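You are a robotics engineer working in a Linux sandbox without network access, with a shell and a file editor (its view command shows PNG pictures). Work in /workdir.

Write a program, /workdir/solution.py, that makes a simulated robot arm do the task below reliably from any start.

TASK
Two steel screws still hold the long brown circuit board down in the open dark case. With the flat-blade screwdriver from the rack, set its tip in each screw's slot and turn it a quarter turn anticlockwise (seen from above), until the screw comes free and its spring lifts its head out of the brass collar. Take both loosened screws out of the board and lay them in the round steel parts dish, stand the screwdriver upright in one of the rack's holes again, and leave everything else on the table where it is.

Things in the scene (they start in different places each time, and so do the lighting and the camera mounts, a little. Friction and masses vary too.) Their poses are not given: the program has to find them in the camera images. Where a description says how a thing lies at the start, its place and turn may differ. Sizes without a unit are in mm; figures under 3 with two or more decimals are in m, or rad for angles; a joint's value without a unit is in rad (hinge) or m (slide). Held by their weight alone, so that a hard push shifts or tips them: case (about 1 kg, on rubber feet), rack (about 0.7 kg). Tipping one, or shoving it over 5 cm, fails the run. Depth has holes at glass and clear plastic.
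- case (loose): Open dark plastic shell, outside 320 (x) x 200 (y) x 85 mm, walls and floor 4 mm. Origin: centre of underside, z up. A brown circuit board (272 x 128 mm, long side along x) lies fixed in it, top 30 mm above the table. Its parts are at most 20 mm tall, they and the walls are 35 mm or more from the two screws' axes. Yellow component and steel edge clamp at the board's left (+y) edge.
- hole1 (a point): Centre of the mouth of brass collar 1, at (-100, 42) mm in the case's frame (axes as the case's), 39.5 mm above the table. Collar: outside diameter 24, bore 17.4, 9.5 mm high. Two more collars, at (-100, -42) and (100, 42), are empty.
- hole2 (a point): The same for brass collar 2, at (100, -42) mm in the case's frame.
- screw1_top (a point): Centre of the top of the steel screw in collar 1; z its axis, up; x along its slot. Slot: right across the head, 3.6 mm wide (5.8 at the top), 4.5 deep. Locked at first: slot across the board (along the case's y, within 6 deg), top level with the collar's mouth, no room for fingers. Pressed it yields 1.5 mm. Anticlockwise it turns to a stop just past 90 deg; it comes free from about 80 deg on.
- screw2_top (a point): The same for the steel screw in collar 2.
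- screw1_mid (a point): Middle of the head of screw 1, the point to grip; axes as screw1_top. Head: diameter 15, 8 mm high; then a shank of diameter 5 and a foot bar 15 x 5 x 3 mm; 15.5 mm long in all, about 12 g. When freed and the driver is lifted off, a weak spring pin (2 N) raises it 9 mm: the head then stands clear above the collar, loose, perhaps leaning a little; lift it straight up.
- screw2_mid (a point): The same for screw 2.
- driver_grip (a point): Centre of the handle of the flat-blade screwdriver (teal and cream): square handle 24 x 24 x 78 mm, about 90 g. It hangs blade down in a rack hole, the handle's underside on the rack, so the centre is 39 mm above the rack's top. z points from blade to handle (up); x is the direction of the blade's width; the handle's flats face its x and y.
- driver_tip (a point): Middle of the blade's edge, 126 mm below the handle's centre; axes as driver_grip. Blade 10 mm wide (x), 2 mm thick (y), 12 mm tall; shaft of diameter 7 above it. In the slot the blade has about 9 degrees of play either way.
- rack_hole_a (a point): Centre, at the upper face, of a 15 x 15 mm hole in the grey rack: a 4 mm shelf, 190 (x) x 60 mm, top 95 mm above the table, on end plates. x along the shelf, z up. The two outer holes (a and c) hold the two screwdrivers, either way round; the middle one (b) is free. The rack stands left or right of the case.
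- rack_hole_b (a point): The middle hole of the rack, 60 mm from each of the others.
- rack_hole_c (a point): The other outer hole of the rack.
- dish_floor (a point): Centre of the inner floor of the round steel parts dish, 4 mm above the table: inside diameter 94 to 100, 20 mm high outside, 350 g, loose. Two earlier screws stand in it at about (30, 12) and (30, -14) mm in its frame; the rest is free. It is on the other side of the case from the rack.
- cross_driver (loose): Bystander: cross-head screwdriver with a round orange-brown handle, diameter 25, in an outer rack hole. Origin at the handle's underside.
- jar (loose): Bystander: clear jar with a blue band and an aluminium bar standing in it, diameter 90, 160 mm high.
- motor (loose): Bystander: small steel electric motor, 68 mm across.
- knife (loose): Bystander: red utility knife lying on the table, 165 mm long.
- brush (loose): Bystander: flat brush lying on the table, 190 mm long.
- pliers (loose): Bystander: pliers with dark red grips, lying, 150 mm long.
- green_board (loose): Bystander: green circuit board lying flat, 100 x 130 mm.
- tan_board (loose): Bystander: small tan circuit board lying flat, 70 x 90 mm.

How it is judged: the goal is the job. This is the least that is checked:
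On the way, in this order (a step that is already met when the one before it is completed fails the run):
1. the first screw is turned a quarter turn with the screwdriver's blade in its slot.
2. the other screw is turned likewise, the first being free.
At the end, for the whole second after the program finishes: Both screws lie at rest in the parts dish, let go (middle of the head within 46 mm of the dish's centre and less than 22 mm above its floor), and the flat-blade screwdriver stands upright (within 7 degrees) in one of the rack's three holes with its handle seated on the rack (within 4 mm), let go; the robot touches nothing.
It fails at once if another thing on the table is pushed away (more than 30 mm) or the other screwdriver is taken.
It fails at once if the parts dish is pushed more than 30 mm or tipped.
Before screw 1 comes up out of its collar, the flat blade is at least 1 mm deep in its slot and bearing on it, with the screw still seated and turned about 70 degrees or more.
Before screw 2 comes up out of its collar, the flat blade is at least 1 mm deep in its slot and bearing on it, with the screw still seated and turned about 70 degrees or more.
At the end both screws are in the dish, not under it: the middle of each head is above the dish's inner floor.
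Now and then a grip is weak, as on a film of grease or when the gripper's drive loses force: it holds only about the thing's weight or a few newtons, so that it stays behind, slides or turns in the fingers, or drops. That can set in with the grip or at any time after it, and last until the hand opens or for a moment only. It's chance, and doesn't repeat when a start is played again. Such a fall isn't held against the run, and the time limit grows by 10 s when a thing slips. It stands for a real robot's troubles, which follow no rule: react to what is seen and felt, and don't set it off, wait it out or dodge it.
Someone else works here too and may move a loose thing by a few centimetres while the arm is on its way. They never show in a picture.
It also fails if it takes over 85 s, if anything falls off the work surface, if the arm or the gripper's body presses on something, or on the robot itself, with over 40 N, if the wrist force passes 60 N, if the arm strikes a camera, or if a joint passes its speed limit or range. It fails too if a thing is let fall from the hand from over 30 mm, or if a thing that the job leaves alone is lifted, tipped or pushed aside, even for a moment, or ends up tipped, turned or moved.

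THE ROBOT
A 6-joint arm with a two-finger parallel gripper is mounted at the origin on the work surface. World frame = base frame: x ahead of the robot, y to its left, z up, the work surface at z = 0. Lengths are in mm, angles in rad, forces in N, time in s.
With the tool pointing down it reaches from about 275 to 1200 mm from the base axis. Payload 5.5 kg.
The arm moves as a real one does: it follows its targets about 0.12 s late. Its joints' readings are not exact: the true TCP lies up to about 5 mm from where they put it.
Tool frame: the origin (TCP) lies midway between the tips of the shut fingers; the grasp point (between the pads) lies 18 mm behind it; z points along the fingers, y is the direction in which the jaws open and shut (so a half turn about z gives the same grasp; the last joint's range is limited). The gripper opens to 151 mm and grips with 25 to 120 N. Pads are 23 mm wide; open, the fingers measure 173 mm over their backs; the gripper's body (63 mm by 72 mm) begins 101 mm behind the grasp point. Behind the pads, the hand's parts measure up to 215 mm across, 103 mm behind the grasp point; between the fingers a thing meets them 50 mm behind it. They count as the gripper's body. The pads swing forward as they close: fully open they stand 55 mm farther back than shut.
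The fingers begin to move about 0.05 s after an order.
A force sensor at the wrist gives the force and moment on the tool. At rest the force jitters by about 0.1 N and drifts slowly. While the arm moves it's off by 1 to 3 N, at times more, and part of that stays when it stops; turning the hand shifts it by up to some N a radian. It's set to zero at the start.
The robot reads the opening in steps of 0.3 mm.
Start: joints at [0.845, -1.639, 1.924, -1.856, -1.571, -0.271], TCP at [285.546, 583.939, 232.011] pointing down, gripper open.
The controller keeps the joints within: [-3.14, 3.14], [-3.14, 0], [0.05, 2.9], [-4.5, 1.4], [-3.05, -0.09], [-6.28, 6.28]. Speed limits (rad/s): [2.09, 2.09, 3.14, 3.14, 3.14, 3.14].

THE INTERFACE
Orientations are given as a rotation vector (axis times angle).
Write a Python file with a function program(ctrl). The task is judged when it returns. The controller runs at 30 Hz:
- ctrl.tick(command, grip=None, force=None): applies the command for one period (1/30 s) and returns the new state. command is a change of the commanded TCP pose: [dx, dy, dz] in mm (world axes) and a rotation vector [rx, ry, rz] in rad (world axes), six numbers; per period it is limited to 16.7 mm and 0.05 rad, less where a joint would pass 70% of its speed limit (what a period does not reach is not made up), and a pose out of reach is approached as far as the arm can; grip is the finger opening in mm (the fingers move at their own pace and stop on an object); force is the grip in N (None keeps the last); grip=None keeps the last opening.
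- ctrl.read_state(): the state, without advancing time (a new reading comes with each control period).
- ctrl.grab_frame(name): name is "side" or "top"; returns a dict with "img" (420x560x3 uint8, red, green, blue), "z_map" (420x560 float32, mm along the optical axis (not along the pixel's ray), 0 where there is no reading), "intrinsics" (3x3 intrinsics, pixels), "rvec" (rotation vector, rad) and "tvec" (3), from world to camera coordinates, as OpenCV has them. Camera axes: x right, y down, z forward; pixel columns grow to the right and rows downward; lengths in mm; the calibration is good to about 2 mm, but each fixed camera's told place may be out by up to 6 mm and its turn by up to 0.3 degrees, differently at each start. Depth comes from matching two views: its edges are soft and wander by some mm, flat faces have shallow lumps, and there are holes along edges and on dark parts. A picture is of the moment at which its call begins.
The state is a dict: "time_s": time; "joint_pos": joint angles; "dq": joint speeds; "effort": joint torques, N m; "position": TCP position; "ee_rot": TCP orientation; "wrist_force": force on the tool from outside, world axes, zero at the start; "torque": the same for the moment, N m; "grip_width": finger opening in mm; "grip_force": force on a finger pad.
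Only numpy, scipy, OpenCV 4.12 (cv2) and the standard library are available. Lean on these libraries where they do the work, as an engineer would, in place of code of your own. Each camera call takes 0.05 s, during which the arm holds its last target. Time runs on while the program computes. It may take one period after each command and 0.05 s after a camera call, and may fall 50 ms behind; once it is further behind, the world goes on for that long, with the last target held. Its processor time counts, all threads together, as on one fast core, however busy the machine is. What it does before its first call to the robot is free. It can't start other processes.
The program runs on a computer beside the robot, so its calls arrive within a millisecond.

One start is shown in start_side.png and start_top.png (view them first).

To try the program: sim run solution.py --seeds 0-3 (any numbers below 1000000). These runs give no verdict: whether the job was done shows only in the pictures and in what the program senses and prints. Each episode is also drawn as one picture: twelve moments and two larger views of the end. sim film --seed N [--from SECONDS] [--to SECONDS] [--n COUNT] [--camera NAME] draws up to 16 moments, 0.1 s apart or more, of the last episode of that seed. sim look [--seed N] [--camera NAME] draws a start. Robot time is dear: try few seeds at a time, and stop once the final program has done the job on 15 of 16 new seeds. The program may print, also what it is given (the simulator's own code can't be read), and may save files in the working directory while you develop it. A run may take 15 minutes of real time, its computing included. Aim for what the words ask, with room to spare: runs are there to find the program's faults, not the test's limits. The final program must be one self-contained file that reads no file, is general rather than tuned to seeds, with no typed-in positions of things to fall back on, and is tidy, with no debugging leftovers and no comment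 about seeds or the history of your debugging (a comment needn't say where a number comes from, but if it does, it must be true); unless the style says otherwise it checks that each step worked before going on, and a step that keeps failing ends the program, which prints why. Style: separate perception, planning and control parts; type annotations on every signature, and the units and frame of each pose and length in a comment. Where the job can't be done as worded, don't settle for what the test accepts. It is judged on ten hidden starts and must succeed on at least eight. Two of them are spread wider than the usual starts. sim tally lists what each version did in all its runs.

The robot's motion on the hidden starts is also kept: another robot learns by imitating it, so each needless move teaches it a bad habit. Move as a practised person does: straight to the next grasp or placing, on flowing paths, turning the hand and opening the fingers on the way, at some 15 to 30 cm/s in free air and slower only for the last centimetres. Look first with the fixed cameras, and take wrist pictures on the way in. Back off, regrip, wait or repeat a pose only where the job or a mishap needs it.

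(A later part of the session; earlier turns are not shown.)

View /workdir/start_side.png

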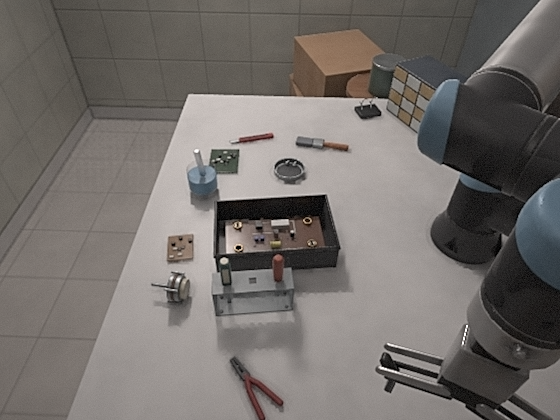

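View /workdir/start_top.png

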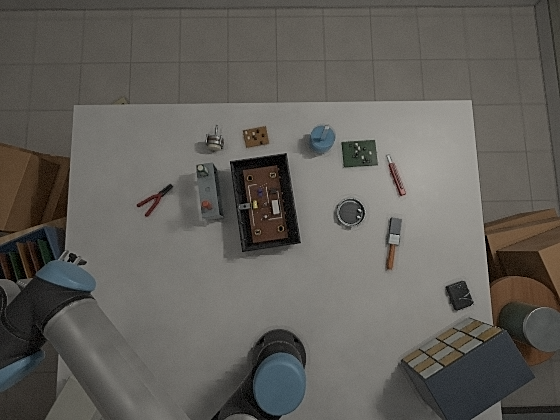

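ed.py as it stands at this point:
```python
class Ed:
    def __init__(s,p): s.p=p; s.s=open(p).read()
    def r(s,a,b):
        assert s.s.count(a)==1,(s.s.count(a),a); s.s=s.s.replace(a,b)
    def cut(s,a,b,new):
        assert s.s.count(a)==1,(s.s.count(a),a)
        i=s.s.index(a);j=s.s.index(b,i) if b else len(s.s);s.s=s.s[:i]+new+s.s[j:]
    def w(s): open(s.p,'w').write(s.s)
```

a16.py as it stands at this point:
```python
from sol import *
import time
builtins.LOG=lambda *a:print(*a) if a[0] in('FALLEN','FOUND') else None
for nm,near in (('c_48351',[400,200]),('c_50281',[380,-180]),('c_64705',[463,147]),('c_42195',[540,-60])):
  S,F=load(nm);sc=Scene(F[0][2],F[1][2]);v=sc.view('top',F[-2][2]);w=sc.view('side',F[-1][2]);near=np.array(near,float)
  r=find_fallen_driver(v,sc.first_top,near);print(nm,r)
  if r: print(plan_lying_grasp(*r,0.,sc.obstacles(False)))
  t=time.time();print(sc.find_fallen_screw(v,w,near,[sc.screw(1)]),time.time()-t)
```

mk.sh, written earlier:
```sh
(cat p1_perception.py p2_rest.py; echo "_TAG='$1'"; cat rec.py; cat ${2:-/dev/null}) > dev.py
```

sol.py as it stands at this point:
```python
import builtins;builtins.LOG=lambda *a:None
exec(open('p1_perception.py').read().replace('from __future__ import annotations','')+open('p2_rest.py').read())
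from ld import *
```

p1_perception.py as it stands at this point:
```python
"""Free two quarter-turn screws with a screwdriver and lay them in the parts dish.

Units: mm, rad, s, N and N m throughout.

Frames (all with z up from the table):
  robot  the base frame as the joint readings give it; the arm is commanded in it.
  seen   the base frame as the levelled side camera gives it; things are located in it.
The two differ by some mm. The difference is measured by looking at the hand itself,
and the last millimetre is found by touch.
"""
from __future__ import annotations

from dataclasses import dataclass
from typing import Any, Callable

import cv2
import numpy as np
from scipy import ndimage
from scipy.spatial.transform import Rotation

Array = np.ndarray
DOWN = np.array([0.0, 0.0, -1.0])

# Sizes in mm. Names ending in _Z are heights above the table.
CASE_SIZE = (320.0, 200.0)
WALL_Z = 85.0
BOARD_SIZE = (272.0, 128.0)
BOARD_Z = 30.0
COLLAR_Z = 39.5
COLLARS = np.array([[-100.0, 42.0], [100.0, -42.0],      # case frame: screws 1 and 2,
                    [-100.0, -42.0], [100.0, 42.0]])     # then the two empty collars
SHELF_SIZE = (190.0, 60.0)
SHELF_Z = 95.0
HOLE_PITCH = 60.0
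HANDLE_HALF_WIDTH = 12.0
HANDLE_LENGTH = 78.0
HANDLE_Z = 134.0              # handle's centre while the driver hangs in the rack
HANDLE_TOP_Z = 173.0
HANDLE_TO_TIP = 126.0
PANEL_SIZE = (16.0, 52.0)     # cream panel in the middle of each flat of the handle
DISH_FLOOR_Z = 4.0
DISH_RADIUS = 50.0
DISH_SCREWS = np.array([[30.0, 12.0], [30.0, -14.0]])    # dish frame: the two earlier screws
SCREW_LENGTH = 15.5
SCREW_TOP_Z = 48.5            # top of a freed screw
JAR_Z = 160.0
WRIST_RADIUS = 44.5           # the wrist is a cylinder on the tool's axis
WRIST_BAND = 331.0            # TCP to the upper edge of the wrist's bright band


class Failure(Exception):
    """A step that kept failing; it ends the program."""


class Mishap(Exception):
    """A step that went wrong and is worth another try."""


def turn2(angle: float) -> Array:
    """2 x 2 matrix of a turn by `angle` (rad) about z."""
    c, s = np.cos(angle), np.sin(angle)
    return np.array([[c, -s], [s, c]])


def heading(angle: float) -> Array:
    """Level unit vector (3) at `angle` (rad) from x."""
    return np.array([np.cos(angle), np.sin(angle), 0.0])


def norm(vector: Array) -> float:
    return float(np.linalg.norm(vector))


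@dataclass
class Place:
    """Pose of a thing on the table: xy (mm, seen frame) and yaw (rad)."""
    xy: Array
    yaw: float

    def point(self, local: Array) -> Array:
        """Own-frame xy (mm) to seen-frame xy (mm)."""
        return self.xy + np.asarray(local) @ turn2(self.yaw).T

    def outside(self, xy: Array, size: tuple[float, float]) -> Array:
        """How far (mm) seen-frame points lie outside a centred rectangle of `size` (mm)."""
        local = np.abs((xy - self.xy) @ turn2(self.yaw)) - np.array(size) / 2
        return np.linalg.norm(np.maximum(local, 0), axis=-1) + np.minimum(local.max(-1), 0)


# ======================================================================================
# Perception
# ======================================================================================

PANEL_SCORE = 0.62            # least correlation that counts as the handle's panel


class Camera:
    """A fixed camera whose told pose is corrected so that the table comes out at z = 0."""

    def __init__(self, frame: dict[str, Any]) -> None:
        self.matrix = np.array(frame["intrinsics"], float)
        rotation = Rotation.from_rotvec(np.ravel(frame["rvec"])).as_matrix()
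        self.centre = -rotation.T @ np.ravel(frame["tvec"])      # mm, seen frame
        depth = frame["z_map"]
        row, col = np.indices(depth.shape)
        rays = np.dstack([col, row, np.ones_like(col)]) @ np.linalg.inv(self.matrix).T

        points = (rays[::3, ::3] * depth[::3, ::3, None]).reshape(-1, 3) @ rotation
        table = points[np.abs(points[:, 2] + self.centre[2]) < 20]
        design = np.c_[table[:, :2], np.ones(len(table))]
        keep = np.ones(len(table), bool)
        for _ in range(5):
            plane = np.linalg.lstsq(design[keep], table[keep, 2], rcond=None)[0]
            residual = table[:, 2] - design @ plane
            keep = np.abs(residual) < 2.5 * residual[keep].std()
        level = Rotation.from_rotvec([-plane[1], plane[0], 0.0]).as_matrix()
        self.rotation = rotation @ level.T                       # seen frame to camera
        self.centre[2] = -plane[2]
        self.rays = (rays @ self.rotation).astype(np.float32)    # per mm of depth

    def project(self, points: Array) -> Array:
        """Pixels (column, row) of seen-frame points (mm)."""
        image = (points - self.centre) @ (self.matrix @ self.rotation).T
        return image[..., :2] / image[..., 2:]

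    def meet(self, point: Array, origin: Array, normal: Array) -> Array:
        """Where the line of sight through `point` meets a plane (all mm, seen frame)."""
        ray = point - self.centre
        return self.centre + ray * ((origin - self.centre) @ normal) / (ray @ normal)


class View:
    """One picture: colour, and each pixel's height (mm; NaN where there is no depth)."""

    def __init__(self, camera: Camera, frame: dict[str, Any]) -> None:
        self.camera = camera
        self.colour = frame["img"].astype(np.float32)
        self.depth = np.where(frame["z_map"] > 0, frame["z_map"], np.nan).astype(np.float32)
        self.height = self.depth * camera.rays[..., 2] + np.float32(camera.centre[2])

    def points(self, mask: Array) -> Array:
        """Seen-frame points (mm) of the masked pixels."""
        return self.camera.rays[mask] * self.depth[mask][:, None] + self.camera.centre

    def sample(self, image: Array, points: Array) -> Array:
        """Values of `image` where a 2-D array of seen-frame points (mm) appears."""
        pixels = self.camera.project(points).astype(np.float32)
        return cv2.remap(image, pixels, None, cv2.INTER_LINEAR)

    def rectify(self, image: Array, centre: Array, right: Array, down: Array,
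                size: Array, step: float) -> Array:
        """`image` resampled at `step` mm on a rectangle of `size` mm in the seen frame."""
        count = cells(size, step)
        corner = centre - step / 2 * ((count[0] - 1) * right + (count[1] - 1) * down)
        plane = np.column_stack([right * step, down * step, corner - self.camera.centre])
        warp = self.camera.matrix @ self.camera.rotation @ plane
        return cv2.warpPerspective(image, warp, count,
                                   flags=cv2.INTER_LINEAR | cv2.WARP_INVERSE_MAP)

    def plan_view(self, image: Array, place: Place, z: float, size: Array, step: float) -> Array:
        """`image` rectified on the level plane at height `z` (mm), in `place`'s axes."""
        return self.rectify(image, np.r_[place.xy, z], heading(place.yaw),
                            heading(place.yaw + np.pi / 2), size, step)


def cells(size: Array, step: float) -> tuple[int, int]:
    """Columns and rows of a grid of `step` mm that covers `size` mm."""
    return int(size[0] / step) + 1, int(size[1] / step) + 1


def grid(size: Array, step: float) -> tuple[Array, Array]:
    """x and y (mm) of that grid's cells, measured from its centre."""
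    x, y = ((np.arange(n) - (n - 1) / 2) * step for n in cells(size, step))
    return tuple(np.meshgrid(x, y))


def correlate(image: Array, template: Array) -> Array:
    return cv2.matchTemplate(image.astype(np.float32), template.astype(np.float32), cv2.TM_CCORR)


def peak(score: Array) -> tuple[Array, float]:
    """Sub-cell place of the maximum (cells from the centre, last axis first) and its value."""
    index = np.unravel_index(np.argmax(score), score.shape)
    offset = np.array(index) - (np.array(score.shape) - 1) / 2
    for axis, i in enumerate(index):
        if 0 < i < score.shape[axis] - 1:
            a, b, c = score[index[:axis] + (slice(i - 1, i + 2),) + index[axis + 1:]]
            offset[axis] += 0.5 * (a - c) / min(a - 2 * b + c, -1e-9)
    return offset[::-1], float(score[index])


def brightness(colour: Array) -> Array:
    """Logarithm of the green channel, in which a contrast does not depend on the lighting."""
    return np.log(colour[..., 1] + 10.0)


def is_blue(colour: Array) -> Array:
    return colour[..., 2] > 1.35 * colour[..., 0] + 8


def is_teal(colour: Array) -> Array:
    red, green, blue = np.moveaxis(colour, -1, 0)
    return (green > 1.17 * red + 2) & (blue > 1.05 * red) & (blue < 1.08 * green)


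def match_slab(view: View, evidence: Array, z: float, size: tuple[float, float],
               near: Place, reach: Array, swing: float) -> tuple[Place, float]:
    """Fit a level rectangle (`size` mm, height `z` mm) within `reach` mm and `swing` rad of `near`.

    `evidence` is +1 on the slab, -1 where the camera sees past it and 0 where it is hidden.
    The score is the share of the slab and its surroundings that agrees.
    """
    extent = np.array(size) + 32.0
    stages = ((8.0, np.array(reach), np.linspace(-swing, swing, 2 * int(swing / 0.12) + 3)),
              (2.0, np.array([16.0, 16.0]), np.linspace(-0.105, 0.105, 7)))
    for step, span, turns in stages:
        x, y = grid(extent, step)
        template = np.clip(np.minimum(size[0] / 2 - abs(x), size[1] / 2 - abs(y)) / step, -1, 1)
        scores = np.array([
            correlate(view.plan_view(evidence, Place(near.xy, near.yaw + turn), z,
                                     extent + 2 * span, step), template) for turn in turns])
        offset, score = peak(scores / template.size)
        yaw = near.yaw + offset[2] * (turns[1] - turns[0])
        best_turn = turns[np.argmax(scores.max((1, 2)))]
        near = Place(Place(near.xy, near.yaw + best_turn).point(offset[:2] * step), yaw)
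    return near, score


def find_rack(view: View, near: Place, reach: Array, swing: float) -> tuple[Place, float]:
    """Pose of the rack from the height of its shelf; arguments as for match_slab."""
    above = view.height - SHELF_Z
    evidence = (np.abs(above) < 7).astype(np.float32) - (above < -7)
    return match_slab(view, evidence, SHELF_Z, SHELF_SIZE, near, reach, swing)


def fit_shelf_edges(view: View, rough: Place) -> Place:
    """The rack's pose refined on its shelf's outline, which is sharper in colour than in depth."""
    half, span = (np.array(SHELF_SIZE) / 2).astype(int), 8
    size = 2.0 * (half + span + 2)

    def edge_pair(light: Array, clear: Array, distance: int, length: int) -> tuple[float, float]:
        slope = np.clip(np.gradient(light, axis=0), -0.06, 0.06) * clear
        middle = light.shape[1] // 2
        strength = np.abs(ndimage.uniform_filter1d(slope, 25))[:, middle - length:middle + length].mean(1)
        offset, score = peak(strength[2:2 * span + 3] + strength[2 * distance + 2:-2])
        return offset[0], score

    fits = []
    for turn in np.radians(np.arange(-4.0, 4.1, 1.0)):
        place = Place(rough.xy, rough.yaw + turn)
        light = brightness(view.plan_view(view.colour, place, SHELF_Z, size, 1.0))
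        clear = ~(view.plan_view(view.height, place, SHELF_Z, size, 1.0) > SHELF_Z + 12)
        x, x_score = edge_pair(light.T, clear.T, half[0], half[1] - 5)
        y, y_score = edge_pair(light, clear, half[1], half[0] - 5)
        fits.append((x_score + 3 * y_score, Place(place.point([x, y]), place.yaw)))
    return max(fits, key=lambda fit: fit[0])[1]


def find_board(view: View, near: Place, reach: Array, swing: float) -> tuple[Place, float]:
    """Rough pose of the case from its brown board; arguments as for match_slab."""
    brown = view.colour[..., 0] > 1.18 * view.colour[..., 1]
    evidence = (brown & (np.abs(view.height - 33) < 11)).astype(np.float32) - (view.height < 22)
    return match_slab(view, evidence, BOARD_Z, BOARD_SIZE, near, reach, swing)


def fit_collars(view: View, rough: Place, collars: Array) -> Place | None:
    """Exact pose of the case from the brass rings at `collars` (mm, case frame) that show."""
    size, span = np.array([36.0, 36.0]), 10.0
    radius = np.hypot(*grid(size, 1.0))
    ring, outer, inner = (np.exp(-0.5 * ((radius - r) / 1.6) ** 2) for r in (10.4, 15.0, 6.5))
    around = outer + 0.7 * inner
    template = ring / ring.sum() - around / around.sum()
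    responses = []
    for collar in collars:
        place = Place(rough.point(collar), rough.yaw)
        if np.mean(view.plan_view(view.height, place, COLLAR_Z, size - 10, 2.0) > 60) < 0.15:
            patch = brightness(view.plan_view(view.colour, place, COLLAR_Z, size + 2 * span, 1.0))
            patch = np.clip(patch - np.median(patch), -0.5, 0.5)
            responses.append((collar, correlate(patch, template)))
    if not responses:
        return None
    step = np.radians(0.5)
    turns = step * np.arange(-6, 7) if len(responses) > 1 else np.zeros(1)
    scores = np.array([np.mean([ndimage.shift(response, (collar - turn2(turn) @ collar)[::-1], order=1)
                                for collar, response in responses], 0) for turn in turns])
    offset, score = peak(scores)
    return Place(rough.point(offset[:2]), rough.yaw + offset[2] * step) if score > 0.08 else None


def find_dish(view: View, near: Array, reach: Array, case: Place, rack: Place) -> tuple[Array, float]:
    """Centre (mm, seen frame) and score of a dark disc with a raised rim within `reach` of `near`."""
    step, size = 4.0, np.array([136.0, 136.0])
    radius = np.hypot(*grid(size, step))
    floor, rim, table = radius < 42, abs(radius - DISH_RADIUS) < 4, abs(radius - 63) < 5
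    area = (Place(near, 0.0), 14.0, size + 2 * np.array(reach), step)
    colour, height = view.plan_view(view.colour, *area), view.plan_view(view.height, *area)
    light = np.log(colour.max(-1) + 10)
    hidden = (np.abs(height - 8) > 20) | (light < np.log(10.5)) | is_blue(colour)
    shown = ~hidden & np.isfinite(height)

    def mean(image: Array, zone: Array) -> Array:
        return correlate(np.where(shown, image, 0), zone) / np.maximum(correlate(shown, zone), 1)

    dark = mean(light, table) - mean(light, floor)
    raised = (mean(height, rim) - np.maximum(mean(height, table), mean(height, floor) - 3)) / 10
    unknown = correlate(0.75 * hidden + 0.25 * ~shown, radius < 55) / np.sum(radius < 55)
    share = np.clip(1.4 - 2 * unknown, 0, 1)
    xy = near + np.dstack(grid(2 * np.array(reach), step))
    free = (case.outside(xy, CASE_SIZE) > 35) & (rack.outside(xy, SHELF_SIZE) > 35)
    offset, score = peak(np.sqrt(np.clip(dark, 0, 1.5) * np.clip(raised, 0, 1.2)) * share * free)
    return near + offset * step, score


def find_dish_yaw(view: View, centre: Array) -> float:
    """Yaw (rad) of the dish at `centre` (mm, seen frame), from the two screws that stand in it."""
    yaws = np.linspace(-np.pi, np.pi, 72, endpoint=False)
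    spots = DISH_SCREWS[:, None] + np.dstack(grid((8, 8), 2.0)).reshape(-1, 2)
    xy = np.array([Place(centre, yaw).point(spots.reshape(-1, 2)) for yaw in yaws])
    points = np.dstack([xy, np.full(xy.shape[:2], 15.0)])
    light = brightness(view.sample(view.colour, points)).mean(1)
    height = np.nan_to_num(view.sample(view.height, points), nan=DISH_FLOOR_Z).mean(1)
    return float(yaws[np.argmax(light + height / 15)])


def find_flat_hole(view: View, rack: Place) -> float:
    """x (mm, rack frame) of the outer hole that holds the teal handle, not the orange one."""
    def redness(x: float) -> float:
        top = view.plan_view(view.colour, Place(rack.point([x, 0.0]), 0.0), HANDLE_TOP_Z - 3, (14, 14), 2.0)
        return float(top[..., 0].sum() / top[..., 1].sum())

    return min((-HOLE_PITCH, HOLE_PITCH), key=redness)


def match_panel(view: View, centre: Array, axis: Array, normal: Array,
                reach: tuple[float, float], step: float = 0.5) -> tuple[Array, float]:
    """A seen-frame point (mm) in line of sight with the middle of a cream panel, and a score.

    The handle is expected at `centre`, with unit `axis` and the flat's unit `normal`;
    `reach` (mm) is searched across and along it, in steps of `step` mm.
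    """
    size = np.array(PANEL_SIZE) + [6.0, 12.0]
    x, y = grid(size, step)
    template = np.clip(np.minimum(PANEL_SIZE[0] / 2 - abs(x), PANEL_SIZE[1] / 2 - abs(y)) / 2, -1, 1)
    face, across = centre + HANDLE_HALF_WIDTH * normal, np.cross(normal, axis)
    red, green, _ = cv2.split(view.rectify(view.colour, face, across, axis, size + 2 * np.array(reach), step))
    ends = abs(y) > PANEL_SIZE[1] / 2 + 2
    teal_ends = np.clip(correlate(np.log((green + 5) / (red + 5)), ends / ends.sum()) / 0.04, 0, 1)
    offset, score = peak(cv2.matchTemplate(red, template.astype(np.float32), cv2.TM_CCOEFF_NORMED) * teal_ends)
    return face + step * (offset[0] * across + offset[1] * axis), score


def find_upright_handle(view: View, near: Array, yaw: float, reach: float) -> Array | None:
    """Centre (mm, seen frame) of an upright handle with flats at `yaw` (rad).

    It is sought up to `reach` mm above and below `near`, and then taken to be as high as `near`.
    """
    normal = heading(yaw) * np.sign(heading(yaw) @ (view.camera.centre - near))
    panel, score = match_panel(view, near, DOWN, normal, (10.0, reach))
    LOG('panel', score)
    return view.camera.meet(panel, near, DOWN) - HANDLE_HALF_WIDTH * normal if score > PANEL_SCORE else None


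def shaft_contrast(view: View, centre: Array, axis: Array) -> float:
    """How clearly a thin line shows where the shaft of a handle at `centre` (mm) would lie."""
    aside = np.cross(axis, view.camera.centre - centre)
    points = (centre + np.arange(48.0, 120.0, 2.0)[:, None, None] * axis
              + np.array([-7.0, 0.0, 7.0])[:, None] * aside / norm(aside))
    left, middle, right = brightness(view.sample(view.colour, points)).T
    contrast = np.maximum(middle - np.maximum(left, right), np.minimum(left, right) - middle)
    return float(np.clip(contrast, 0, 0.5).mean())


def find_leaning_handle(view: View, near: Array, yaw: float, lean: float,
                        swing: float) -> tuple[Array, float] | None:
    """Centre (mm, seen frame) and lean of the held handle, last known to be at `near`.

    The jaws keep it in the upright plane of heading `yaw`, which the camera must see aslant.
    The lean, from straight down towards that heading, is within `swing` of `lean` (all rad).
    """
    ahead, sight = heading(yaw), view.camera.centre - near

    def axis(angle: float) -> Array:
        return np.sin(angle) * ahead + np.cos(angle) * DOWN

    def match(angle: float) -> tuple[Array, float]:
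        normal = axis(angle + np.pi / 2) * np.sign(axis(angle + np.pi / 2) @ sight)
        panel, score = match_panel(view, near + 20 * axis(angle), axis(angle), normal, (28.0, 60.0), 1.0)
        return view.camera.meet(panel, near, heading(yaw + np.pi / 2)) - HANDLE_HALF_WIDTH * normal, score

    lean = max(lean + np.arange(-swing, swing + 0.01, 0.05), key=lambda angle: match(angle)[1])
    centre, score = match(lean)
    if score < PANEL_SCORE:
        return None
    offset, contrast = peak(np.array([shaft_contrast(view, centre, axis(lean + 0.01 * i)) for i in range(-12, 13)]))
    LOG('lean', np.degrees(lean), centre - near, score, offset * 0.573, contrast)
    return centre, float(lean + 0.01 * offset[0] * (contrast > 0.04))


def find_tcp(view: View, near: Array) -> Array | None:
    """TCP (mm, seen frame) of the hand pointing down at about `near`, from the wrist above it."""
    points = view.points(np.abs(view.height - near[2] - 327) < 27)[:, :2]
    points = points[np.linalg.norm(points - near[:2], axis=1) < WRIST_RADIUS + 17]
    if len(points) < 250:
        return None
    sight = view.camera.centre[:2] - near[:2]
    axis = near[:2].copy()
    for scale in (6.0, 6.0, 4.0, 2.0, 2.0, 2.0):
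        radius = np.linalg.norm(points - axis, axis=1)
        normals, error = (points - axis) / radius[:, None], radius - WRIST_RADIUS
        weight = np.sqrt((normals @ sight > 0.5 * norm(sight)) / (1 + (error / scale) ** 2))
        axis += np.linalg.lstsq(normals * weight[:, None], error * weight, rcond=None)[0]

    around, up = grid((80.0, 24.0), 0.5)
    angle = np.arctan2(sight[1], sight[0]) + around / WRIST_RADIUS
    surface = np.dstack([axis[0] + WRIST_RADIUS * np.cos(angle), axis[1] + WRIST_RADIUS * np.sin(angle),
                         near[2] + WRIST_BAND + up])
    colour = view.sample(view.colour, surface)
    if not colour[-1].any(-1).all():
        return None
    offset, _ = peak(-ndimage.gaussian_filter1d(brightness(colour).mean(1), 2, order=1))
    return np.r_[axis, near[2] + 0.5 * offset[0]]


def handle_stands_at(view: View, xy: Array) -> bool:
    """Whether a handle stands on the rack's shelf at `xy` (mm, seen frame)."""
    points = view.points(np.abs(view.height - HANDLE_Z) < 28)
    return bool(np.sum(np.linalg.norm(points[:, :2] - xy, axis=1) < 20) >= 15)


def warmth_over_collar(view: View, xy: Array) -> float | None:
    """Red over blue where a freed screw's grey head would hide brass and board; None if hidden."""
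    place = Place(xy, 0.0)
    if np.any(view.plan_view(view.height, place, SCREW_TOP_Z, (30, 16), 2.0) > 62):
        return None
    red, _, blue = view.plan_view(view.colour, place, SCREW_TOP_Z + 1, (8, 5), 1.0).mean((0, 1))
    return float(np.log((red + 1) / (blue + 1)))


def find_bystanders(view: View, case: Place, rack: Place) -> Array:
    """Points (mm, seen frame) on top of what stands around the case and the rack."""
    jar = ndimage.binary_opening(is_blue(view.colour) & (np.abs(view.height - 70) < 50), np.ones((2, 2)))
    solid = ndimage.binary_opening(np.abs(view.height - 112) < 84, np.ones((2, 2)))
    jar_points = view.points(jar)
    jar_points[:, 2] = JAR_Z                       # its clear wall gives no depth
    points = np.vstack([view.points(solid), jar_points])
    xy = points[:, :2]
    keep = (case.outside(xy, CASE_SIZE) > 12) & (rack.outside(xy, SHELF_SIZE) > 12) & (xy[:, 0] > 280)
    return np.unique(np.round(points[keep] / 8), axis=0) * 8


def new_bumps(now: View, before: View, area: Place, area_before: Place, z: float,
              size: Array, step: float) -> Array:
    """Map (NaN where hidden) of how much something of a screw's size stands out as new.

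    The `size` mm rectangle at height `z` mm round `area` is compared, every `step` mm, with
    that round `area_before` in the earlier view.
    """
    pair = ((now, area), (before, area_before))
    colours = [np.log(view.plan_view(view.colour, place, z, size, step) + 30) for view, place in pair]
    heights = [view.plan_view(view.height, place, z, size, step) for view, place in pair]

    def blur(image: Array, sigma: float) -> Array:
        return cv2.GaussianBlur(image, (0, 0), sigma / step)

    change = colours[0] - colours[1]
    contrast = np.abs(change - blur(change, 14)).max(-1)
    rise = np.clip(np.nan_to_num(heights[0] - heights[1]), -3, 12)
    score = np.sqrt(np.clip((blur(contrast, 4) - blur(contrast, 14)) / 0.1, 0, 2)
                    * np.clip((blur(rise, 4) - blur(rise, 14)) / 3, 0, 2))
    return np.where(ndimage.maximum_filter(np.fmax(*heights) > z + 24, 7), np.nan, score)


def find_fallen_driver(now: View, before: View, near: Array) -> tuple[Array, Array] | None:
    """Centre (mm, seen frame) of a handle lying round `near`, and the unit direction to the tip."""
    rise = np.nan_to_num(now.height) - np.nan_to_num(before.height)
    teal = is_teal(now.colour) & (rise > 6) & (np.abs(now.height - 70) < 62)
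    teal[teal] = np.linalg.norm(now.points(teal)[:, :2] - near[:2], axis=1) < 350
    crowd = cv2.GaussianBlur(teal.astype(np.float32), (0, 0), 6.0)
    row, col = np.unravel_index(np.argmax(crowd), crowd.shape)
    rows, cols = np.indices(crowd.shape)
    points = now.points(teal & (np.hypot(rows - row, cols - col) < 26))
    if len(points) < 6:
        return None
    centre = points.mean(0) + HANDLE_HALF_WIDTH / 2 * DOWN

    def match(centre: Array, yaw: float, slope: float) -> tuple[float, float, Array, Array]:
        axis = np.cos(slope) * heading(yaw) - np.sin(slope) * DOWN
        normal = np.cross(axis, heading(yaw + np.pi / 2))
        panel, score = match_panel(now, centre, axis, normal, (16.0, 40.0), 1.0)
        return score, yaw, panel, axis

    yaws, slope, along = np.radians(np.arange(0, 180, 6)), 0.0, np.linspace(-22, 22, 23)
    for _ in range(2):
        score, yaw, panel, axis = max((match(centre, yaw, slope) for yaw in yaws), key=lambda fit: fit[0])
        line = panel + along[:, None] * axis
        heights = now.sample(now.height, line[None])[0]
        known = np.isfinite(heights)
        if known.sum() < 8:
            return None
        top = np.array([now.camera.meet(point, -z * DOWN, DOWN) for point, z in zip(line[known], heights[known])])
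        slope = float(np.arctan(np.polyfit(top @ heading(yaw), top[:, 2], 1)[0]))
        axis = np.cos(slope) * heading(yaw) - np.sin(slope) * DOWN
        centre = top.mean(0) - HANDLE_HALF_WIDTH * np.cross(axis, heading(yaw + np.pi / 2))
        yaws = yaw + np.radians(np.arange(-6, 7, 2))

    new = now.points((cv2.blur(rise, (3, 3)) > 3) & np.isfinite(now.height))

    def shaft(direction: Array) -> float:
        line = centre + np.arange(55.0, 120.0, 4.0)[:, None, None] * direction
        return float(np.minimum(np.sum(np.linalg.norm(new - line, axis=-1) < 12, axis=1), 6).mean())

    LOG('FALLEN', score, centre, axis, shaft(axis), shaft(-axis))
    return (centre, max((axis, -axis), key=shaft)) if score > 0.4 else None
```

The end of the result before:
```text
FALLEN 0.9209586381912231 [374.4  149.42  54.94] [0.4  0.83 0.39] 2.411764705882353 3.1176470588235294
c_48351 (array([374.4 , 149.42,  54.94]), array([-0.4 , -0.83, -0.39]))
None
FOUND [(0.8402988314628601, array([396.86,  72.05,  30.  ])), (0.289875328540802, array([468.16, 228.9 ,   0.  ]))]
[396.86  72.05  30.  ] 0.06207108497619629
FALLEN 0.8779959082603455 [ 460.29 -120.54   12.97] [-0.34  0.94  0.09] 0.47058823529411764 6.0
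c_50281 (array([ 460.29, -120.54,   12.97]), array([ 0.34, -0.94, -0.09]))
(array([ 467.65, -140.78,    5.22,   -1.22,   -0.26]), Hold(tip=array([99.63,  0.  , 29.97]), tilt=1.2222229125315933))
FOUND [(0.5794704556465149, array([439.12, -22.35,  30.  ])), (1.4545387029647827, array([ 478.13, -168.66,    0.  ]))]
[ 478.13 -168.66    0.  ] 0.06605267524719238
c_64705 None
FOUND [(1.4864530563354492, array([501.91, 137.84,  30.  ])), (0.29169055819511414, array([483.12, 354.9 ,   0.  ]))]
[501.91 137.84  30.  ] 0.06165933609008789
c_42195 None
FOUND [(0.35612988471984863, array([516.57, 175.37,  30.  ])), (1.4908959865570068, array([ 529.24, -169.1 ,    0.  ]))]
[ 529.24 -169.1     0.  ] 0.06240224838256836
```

```bash
cd /workdir; python3 - <<'E'
from ed import *
e=Ed('p1_perception.py')
e.cut('    new = now.points(',"    LOG('FALLEN'",'''    change = np.abs(cv2.blur(now.colour - before.colour, (2, 2))).max(-1)
    change = cv2.dilate(change - cv2.medianBlur(change.astype(np.uint8), 11), np.ones((3, 3)))

    def shaft(direction: Array) -> float:
        line = centre + np.arange(50.0, 120.0, 2.0)[:, None] * direction
        return float(np.median(now.sample(change, line[None])))

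''')
e.w()
E
OMP_NUM_THREADS=1 python3 a16.py | grep -A2 FALLEN; cat f1.py > f2.py; cat >> f2.py <<'E'
_WHEN={48351:lambda j:_drv(j,lambda t:t[2]>120 and norm(t[:2]-j.scene.hole)>130),
50281:lambda j:_drv(j,lambda t:t[2]>120 and norm(t[:2]-j.scene.hole)>110),
41388:lambda j:_drv(j,lambda t:j.scene.standing[0] and norm(t[:2]-j.scene.screw(0))>60),
27185:lambda j:_drv(j,lambda t:j.scene.standing[0] and t[2]>45),
64705:lambda j:_scr(j,lambda p:p[2]>85),
42195:lambda j:_scr(j,lambda p:p[2]>120 and norm(p[:2]-j.scene.screw(0))>170)}
E
sh mk.sh d f2.py; sim run dev.py --seeds 0,1,2,4,5 || (sim run dev.py --seeds 0-2; sim run dev.py --seeds 4-5)
```

```text
FALLEN 0.9209586381912231 [374.4  149.42  54.94] [0.4  0.83 0.39] 25.580078125 3.7421875
c_48351 (array([374.4 , 149.42,  54.94]), array([0.4 , 0.83, 0.39]))
None
--
FALLEN 0.8779959082603455 [ 460.29 -120.54   12.97] [-0.34  0.94  0.09] 4.3974609375 61.75
c_50281 (array([ 460.29, -120.54,   12.97]), array([ 0.34, -0.94, -0.09]))
(array([ 467.65, -140.78,    5.22,   -1.22,   -0.26]), Hold(tip=array([99.63,  0.  , 29.97]), tilt=1.2222229125315933))
seed 0: ran (8.32 s, 0.07 s of it while the program computed)
  peaks (forces smoothed over 0.04 s; joint_speed as a share of its limit): {'wrist_N': 6.7, 'joint_speed': 0.42}
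  printed:
    5.0 s: the grip went weak
    5.3 s: the screwdriver slipped out of the fingers
    Stopped: the fallen screwdriver lies where the hand cannot take it
    LOG logs/d_48351 t=6.9
    2.98 GRIP 21.91 [ 0.82  0.49  5.25  0.05 -0.09 -0.  ] [ 0.27 -0.46 -0.54 -0.    0.  ]
    4.90 INJECT [405.86 197.48 239.82]
    6.87 FALLEN 0.96 [438.36  45.6   41.16] [-0.41  0.91  0.01] 33.00 2.55
    6.87 PLAN None
seed 1: ran (67.61 s, 0.16 s of it while the program computed)
  peaks (forces smoothed over 0.04 s; joint_speed as a share of its limit): {'wrist_N': 10.39, 'joint_speed': 0.46}
  printed:
    6.7 s: the grip went weak
    7.0 s: the screwdriver slipped out of the fingers
    26.5 s: the screwdriver has slid in the fingers
    LOG logs/d_50281 t=66.1
    5.35 GRIP 22.24 [ 0.1   0.18  6.18 -0.02 -0.03  0.01] [-0.74 -0.39 -0.37 -0.    0.  ]
    6.60 INJECT [ 371.34 -222.84  240.08]
    8.53 FALLEN 0.93 [ 478.96 -140.88   11.4 ] [-0.87  0.5   0.03] 8.02 57.50
    8.53 PLAN (array([ 497.87, -151.8 ,    5.74,   -0.52,   -0.35]), Hold(tip=array([98.48, -0.  , 33.82]), tilt=1.1918601038131773))
    12.77 LYING 20.25 [-0.19 -0.08  7.44 -0.34 -0.69  0.01] [ 0.61 -0.45  0.66  0.   -0.  ]
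    17.93 HOLD (array([105.07,  -0.  ,  27.29]), np.float64(69.72094820634632))
    18.75 HOLD (array([105.36,  -0.  ,  26.3 ]), np.float64(70.00742710391174))
    20.47 ENTERED (0, 0) [ 0.14 -0.58 -0.33 -0.16  0.02  0.16]
    22.07 RACKED True 5.86 [ 0.64 -0.35  3.04  0.96  0.58  0.05]
    25.08 GRIP 21.91 [ 1.19 -1.2   4.75 -0.22 -0.16 -0.  ] [ 2.95 -4.27 -0.91  0.    0.  ]
    28.55 HOLD (array([ -5.03,  -0.  , 110.29]), np.float64(0.2864788975654498))
    29.40 HOLD (array([ -4.77,  -0.  , 110.17]), np.float64(3.896179484792808e-14))
    31.12 ENTERED (0, 0) [-0.06  0.21 -0.24  0.01  0.01  0.  ]
    32.55 RACKED True 7.58 [-0.86  0.81  8.72  0.36  0.23 -0.01]
    33.50 GRIP 21.91 [ 0.63 -0.27  3.82 -0.16 -0.16  0.  ] [-1.38 -0.94 -0.39  0.    0.  ]
    37.42 SEATED [ 0.22 -0.03 33.97] [-0.31  1.03]
    42.77 SEATED [ 0.07  0.01 33.81] [-0.58  0.76]
    48.05 ENTERED (0, 0) [ 0.44  0.05  0.52  0.02 -0.03 -0.  ]
    49.52 RACKED True 8.19 [-1.51  1.68  9.04  0.75  0.5   0.01]
    53.58 SCREW 11.29 [-0.2  -0.21  1.24  0.01  0.04  0.  ] [ 0.05 -0.01 42.02]
    57.18 LAID True [-7.91 20.94 12.68] [-0.76  0.86  3.18  0.06  0.15 -0.01] 11.29 -79.62
    61.23 SCREW 11.62 [ 0.11  0.41  1.33  0.03  0.03 -0.  ] [ 0.05 -0.01 42.03]
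    65.03 LAID True [-2.84 -6.61 12.31] [-1.54 -0.2   8.11 -0.19  0.71  0.  ] 11.62 -79.62
seed 2: ran (55.43 s, 0.07 s of it while the program computed)
  peaks (forces smoothed over 0.04 s; joint_speed as a share of its limit): {'wrist_N': 13.62, 'joint_speed': 0.45}
  printed:
    10.2 s: the grip went weak
    LOG logs/d_41388 t=54.0
    3.18 GRIP 22.24 [ 0.26  0.15  5.13  0.02 -0.06  0.  ] [ 0.65 -0.1  -0.21  0.    0.  ]
    7.13 SEATED [ 0.25 -0.05 34.25] [0.37 0.67]
    10.10 INJECT [547.72   8.53 182.18]
    13.07 HOLD None
    14.83 HOLD (array([ -1.73,  -0.  , 164.89]), np.float64(-3.607180134552571))
    15.55 HOLD (array([ -6.8 ,  -0.  , 165.34]), np.float64(-5.595124334934409))
    17.17 MISSED (0, 0) 85.90 [-0.91 -0.01 10.52 -0.41  0.36 -0.  ]
    18.30 MISSED (5, 0) 85.57 [-0.63  0.05  8.38 -0.41  0.4  -0.01]
    19.50 MISSED (0, 5) 85.63 [-0.16 -0.44 10.24 -0.45  0.41 -0.  ]
    20.67 MISSED (-5, 0) 86.32 [-0.34  0.14  4.83 -0.16  0.27 -0.02]
    21.83 MISSED (0, -5) 86.30 [ 0.06 -0.88  3.78 -0.19  0.27 -0.01]
    22.97 MISSED (5, -5) 85.74 [-0.86 -0.49 12.32 -0.52  0.53 -0.01]
    24.30 ENTERED (5, 5) [ 0.29 -0.18 -0.31 -0.09 -0.05  0.01]
    26.13 RACKED False 4.01 [ 0.57  0.06 -0.34 -0.03 -0.05  0.  ]
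    27.52 GRIP 21.91 [0.17 0.13 5.12 0.07 0.01 0.  ] [-0.13  0.29  0.24  0.    0.  ]
    29.23 CASE MOVED 0.44 [-0.85  2.95] 0.04
    29.72 CASE MOVED 0.59 [ 1.07 -3.3 ] -0.03
    31.67 SEATED [ 0.05 -0.01 34.62] [-1.03  3.31]
    37.05 ENTERED (0, 0) [ 0.33  0.57  0.23 -0.02  0.01 -0.  ]
    38.42 RACKED True 9.22 [-1.55 -0.54  9.   -0.21  0.58  0.  ]
    40.78 CASE MOVED 0.54 [-0.7   2.76] -0.02
    42.38 SCREW 11.62 [ 0.12  0.19  0.76 -0.02  0.01 -0.01] [ 0.01 -0.   41.99]
    46.08 LAID True [-2.79  6.58 13.13] [-0.58  0.43  7.45  0.34  0.43  0.  ] 11.62 -100.58
    46.72 CASE MOVED 0.61 [ 0.51 -2.68] 0.02
    49.70 SCREW 11.29 [-0.29  0.3   0.33  0.01  0.04 -0.01] [ 0.   -0.05 42.  ]
    52.93 LAID True [ -7.93 -20.94  14.73] [-1.61  0.39  9.82  0.34  0.6  -0.01] 11.29 -100.58
seed 4: ran (46.49 s, 0.14 s of it while the program computed)
  peaks (forces smoothed over 0.04 s; joint_speed as a share of its limit): {'wrist_N': 8.95, 'joint_speed': 0.53}
  printed:
    26.9 s: the screw slipped out of the fingers
    LOG logs/d_64705 t=45.0
    5.33 GRIP 21.91 [ 0.29 -0.13  4.52  0.01 -0.14  0.  ] [ 0.16 -1.02 -0.23  0.    0.  ]
    9.47 SEATED [ 0.34 -0.02 33.19] [-0.61 -1.8 ]
    14.89 SEATED [ 0.27  0.   33.19] [-1.2  -2.82]
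    19.91 ENTERED (0, 0) [-0.14  0.48  0.09  0.04 -0.01 -0.  ]
    21.38 RACKED True 7.82 [-2.77  2.46 10.02  0.75  0.85 -0.  ]
    25.61 SCREW 11.62 [ 0.58 -0.3   1.92 -0.09 -0.32 -0.  ] [ 0.16 -0.03 42.11]
    26.43 INJECT [463.14 147.07  87.96]
    29.06 FOUND [(1.7108458280563354, array([511.94, 137.64,  30.  ])), (0.3820539712905884, array([483.94, 355.08,   0.  ]))]
    32.52 LYING 15.94 [-0.89 -0.    1.72  0.03  0.16  0.  ] [0.12 0.02 2.61 0.   0.  ]
    35.86 LAID True [-1.72  7.    6.34] [-1.12 -0.65  5.49 -0.22  0.41  0.  ] 15.94 -109.55
    40.04 SCREW 11.29 [ 0.71  0.42  1.59  0.02 -0.04  0.  ] [ 0.05 -0.01 42.05]
    43.91 LAID True [-11.17 -19.4   12.66] [ 0.29 -0.37  2.71 -0.02  0.1   0.  ] 11.29 -109.55
seed 5: ran (45.75 s, 0.12 s of it while the program computed)
  peaks (forces smoothed over 0.04 s; joint_speed as a share of its limit): {'wrist_N': 10.33, 'joint_speed': 0.51}
  printed:
    24.5 s: the screw slipped out of the fingers
    LOG logs/d_42195 t=44.4
    3.04 GRIP 21.91 [ 0.59  0.38  4.67  0.06 -0.17 -0.01] [0.55 0.16 0.58 0.   0.  ]
    7.12 SEATED [ 0.26  0.   32.69] [-0.94 -1.47]
    12.61 SEATED [ 0.24 -0.   32.29] [-0.51 -1.16]
    17.52 ENTERED (0, 0) [ 0.07 -0.45 -0.16 -0.03 -0.03  0.  ]
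    19.12 RACKED True 6.56 [-3.21 -1.09  9.67 -0.28  1.11 -0.  ]
    22.34 SCREW 11.62 [-0.63  0.36  0.52  0.03  0.01  0.02] [ 0.05  0.02 42.06]
    24.01 INJECT [555.57   8.77 140.04]
    26.99 FOUND [(0.38611578941345215, array([492.62,  87.32,  30.  ])), (1.3204301595687866, array([671.19, -73.73,   0.  ]))]
    31.17 LYING 14.94 [-0.51  0.14  2.39  0.03  0.13 -0.  ] [ 0.16 -0.04  2.69  0.   -0.  ]
    34.83 LAID True [13.17 12.94  6.48] [-0.94  0.61  4.64  0.35  0.34  0.  ] 14.94 -94.74
    39.15 SCREW 11.29 [ 0.33 -0.58  1.18 -0.04 -0.22 -0.01] [ 0.13 -0.01 42.12]
    43.25 LAID True [ 10.85 -14.94  13.96] [-0.39  0.51  5.05  0.32  0.24 -0.02] 11.29 -94.74
seed 0 drawn, picture: /workdir/pics/film_28_0.png
seed 1 drawn, picture: /workdir/pics/film_28_1.png
seed 2 drawn, picture: /workdir/pics/film_28_2.png
seed 4 drawn, picture: /workdir/pics/film_28_4.png
seed 5 drawn, picture: /workdir/pics/film_28_5.png
5 run
```

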